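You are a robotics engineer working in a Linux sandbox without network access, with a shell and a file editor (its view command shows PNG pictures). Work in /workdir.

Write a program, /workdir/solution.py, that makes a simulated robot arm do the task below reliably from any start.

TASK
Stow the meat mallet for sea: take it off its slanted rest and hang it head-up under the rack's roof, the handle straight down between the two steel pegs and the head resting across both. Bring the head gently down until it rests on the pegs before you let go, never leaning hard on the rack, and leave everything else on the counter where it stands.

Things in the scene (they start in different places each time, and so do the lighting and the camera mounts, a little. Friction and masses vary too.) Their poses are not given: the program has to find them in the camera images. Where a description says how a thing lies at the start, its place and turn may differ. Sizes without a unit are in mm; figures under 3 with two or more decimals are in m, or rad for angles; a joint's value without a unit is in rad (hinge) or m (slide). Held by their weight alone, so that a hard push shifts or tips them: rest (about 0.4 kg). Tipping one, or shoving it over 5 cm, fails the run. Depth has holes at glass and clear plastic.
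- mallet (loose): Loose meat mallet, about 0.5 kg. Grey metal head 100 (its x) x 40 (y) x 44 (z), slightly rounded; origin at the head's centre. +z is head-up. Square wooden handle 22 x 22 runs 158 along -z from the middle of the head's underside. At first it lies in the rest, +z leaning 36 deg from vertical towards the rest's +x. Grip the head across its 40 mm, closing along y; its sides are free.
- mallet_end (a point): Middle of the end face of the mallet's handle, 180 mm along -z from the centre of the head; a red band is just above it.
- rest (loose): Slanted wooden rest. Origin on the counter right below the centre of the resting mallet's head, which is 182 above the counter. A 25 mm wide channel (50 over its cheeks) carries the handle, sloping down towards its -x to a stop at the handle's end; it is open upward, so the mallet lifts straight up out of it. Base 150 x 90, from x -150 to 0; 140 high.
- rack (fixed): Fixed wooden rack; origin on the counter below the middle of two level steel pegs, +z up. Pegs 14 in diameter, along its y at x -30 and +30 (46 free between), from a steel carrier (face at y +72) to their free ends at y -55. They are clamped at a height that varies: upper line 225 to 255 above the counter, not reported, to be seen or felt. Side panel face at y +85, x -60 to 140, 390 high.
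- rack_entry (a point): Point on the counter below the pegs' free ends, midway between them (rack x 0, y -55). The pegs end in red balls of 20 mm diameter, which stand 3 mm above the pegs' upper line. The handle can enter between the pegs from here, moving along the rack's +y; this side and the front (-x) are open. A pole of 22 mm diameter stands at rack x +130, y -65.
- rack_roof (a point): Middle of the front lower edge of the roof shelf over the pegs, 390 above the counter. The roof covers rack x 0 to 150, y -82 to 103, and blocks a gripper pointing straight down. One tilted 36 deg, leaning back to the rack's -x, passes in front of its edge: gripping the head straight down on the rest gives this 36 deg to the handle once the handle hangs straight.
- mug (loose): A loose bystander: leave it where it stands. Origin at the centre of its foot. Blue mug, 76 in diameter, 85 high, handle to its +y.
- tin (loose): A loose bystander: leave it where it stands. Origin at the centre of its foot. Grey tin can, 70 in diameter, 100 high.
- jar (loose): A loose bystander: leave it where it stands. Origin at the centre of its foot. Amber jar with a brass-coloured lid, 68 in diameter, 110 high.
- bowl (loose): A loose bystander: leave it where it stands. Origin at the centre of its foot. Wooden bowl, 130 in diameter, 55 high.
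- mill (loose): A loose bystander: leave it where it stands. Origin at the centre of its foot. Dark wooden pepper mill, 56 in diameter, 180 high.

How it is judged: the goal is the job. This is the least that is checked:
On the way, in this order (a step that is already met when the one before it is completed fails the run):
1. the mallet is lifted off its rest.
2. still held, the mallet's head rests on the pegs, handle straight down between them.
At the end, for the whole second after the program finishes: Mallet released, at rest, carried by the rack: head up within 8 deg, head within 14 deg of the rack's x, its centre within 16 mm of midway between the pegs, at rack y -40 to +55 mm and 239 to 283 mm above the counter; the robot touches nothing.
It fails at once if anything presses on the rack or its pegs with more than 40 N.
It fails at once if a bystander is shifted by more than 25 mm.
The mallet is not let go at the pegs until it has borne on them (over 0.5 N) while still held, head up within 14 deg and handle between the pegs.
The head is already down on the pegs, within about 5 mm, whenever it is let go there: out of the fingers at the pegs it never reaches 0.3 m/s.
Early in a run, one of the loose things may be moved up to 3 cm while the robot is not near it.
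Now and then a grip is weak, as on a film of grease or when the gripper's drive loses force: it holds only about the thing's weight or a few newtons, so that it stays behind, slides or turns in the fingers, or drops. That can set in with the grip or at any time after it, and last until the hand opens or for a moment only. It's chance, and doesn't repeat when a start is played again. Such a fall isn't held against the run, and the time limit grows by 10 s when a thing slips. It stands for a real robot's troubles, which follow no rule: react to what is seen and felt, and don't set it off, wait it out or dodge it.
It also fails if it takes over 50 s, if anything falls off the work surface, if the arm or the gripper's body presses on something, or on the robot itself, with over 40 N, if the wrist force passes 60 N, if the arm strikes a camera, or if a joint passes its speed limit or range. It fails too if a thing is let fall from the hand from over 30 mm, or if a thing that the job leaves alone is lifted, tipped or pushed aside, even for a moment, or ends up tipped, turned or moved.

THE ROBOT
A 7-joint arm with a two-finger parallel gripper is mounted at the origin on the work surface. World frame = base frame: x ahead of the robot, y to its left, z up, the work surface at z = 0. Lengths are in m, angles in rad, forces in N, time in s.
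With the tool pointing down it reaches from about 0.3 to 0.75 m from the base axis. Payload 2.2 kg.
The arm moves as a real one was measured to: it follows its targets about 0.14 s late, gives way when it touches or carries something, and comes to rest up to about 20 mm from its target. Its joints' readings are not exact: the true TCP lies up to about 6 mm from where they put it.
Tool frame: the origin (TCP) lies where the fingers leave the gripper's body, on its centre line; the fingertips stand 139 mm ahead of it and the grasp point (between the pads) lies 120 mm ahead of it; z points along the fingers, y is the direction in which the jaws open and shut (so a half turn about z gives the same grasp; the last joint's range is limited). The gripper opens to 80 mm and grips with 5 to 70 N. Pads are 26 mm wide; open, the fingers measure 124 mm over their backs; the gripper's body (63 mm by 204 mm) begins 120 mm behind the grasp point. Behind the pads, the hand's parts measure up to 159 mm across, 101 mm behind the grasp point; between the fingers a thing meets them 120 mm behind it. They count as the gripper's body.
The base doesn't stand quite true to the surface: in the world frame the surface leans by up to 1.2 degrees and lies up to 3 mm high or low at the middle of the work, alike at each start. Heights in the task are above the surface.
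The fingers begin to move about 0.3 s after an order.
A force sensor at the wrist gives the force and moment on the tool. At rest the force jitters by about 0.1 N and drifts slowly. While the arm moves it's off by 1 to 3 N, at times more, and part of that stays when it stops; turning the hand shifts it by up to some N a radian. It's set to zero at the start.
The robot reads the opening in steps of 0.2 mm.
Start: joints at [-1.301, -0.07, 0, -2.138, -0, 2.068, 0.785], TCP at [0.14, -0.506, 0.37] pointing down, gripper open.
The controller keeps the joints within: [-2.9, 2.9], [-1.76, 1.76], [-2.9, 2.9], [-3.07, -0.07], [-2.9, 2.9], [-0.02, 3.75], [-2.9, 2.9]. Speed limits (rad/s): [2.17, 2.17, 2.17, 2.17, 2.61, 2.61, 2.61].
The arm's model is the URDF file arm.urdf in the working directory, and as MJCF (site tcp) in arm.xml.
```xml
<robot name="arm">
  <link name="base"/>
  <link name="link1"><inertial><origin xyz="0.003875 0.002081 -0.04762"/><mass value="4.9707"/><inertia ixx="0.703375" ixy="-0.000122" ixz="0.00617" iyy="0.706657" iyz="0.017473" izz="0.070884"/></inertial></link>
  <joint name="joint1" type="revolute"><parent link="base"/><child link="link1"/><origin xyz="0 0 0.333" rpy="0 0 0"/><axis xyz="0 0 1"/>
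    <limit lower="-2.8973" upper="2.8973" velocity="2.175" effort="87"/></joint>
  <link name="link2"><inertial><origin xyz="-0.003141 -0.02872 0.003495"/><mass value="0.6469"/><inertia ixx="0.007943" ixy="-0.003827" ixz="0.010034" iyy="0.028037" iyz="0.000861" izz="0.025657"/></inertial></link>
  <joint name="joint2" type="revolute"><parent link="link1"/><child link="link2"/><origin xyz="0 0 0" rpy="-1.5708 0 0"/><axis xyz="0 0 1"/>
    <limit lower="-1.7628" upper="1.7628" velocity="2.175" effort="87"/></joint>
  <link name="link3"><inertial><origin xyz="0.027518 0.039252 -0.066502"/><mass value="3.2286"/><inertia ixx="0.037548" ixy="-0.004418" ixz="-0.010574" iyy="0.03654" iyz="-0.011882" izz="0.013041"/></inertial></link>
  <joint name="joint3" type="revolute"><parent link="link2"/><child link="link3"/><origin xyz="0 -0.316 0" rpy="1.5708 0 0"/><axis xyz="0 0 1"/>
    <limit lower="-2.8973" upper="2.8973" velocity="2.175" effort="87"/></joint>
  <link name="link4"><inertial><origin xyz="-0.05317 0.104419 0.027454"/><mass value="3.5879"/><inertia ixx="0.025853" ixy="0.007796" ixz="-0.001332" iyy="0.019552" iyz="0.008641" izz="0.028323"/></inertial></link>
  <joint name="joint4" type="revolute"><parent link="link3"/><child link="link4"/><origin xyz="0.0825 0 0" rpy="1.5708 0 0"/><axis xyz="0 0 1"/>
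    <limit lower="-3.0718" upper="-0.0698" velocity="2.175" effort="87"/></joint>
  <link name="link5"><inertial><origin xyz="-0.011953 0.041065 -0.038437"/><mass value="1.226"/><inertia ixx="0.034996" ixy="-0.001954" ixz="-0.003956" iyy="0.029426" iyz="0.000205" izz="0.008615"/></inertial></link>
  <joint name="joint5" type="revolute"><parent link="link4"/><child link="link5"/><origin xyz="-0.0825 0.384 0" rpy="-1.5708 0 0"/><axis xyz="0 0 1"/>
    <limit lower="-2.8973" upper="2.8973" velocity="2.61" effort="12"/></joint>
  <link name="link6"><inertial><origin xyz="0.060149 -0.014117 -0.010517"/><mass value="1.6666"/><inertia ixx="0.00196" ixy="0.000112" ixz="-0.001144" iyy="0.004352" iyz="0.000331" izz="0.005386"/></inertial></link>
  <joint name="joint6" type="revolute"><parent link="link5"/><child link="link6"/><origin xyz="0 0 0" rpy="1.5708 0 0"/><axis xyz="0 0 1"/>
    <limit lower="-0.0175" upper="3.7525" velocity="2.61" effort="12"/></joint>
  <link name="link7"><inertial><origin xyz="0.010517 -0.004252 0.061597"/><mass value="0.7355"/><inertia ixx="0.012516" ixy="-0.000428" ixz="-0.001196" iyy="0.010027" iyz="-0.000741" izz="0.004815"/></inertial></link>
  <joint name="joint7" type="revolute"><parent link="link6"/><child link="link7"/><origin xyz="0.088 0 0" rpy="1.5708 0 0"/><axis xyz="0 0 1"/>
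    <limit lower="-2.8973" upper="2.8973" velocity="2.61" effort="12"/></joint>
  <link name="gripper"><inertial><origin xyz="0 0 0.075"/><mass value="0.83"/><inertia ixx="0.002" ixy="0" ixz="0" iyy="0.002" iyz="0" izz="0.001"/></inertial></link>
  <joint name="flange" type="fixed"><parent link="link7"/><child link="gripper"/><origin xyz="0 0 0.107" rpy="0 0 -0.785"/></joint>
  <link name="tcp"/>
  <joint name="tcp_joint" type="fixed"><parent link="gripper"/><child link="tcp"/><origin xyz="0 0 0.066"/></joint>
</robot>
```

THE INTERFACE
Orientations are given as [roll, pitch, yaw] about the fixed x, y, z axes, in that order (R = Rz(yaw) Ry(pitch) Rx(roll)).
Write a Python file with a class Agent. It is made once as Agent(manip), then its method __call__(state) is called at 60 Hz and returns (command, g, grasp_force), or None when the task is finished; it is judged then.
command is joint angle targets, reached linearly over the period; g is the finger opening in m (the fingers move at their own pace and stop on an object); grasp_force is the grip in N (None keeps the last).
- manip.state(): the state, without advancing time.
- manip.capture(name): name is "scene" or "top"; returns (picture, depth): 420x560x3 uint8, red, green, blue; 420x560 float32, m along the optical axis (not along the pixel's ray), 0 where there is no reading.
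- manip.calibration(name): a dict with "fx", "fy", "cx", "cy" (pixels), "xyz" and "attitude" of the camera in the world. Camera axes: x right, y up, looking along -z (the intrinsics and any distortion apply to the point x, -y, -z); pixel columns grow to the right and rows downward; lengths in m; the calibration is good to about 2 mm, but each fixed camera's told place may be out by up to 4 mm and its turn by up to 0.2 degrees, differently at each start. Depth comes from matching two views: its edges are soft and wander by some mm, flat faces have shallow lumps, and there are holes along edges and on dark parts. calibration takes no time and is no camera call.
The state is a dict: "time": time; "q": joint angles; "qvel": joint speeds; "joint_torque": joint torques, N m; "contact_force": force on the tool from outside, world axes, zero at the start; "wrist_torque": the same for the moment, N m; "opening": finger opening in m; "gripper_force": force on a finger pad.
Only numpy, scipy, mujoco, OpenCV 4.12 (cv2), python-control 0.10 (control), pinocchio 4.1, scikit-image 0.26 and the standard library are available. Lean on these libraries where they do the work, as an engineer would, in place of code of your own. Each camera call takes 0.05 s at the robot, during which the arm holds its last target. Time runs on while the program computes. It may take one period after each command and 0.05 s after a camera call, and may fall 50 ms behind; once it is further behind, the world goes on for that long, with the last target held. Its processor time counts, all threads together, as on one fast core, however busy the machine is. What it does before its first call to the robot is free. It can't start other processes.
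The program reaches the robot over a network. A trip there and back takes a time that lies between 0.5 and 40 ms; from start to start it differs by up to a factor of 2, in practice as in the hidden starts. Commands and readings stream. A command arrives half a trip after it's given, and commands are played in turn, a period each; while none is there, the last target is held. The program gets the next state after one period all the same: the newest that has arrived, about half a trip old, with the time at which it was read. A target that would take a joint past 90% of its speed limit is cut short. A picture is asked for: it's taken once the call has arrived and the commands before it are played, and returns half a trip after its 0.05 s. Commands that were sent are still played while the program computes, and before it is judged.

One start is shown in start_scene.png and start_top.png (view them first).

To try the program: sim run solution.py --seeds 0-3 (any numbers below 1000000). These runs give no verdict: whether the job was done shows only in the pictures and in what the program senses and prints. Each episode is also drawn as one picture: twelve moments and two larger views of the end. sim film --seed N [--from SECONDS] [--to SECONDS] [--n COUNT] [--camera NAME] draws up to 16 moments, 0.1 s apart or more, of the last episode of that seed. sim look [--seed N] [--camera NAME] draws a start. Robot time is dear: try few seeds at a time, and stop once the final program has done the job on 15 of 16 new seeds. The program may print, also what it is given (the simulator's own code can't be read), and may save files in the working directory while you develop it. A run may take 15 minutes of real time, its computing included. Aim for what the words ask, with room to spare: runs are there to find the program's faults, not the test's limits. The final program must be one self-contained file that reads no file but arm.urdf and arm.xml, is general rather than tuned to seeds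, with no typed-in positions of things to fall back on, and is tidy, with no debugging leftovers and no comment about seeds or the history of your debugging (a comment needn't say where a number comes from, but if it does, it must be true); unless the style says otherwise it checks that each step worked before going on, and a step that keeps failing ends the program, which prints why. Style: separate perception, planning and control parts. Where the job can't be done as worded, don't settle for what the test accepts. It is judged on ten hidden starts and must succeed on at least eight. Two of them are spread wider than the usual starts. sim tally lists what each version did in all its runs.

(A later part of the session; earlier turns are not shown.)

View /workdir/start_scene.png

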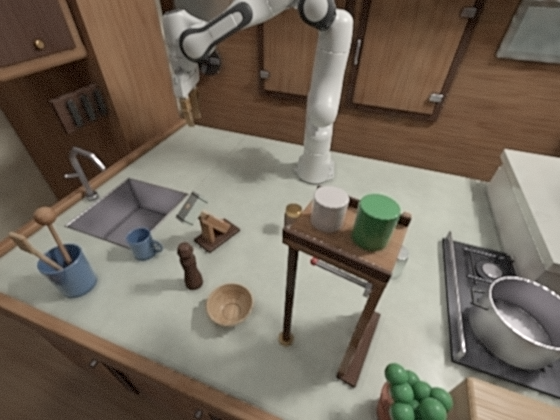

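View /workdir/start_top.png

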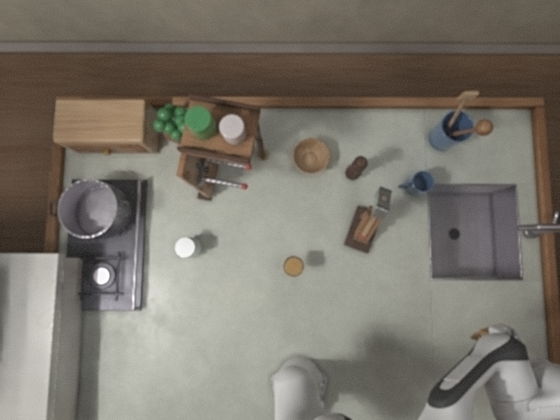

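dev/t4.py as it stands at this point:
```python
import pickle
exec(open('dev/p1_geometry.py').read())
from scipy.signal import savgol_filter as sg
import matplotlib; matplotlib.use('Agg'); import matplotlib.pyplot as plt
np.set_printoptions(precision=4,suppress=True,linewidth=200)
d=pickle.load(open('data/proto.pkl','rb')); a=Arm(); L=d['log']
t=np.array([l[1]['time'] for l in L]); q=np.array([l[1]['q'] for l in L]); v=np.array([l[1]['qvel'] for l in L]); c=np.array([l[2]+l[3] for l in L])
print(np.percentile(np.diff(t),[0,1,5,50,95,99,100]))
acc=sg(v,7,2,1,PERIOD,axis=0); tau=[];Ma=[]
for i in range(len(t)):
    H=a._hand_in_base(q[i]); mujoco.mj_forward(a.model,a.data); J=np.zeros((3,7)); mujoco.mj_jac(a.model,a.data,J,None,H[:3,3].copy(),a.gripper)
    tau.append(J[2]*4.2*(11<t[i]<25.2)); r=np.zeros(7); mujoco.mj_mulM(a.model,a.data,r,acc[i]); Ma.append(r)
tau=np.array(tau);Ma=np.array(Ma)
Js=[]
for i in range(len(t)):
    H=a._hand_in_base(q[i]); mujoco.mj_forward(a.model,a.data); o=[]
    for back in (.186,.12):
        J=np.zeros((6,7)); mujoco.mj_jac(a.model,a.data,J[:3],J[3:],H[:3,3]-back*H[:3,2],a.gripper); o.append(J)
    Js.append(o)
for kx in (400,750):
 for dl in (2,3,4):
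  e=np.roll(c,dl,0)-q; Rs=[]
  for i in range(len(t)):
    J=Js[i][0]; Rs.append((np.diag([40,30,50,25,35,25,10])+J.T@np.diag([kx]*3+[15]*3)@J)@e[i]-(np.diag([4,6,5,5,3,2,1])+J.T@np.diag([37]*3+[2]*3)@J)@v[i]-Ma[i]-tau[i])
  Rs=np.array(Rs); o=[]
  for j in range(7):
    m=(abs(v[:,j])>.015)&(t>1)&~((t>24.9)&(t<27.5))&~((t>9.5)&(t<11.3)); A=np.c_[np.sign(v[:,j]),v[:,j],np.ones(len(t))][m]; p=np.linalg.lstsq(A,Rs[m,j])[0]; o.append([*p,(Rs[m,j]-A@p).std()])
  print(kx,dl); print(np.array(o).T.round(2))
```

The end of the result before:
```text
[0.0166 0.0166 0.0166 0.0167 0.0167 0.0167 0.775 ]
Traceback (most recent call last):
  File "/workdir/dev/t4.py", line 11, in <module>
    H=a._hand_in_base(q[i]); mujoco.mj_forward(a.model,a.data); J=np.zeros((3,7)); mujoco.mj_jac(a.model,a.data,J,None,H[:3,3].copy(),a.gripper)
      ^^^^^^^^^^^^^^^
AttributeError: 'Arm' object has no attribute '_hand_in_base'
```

```bash
cd /workdir; sed -i 's/_hand_in_base/hand/' dev/t4.py; python dev/t4.py; for g in osmesa egl; do MUJOCO_GL=$g python -c "
import mujoco; m=mujoco.MjModel.from_xml_path('arm.xml'); r=mujoco.Renderer(m); print('ok')" 2>&1 | tail -1; done
```

```text
[0.0166 0.0166 0.0166 0.0167 0.0167 0.0167 0.775 ]
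400 2
[[ 0.88  1.57  0.97  0.96  1.08  0.45  0.41]
 [ 1.88  1.12  1.75  1.4   0.82  0.78  0.32]
 [ 0.27 -1.27  0.1   0.73  0.01  0.13  0.06]
 [ 0.39  0.45  0.38  0.25  0.09  0.06  0.07]]
400 3
[[ 0.73  1.54  0.71  0.89  1.08  0.49  0.39]
 [ 1.35 -0.16  1.07  0.68  0.18  0.37  0.07]
 [ 0.08 -1.26 -0.12  0.68  0.02  0.1   0.09]
 [ 0.16  0.37  0.19  0.11  0.04  0.04  0.02]]
400 4
[[ 0.59  1.52  0.45  0.81  1.08  0.52  0.38]
 [ 0.81 -1.49  0.37 -0.06 -0.49 -0.04 -0.18]
 [-0.11 -1.26 -0.34  0.62  0.03  0.08  0.13]
 [ 0.48  0.37  0.47  0.18  0.03  0.07  0.05]]
750 2
[[ 1.5   1.9   2.35  2.1   1.09  0.21  0.41]
 [ 1.77 10.77  1.18  6.07  1.64 -0.17  0.32]
 [ 1.63 -2.47  1.46  2.49  0.    0.59  0.06]
 [ 2.41  2.1   2.21  1.67  0.28  0.38  0.07]]
750 3
[[ 1.27  1.87  1.91  1.98  1.08  0.26  0.39]
 [ 1.3   8.65  0.54  4.84  0.88 -0.48  0.07]
 [ 1.27 -2.48  1.07  2.4   0.01  0.56  0.09]
 [ 1.75  1.84  1.64  1.39  0.23  0.34  0.02]]
750 4
[[ 1.05  1.84  1.47  1.86  1.08  0.31  0.38]
 [ 0.81  6.45 -0.12  3.58  0.1  -0.79 -0.18]
 [ 0.92 -2.49  0.68  2.31  0.01  0.52  0.13]
 [ 1.12  1.6   1.1   1.14  0.19  0.31  0.05]]
AttributeError: 'NoneType' object has no attribute 'glGetError'
AttributeError: 'NoneType' object has no attribute 'eglQueryString'
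```

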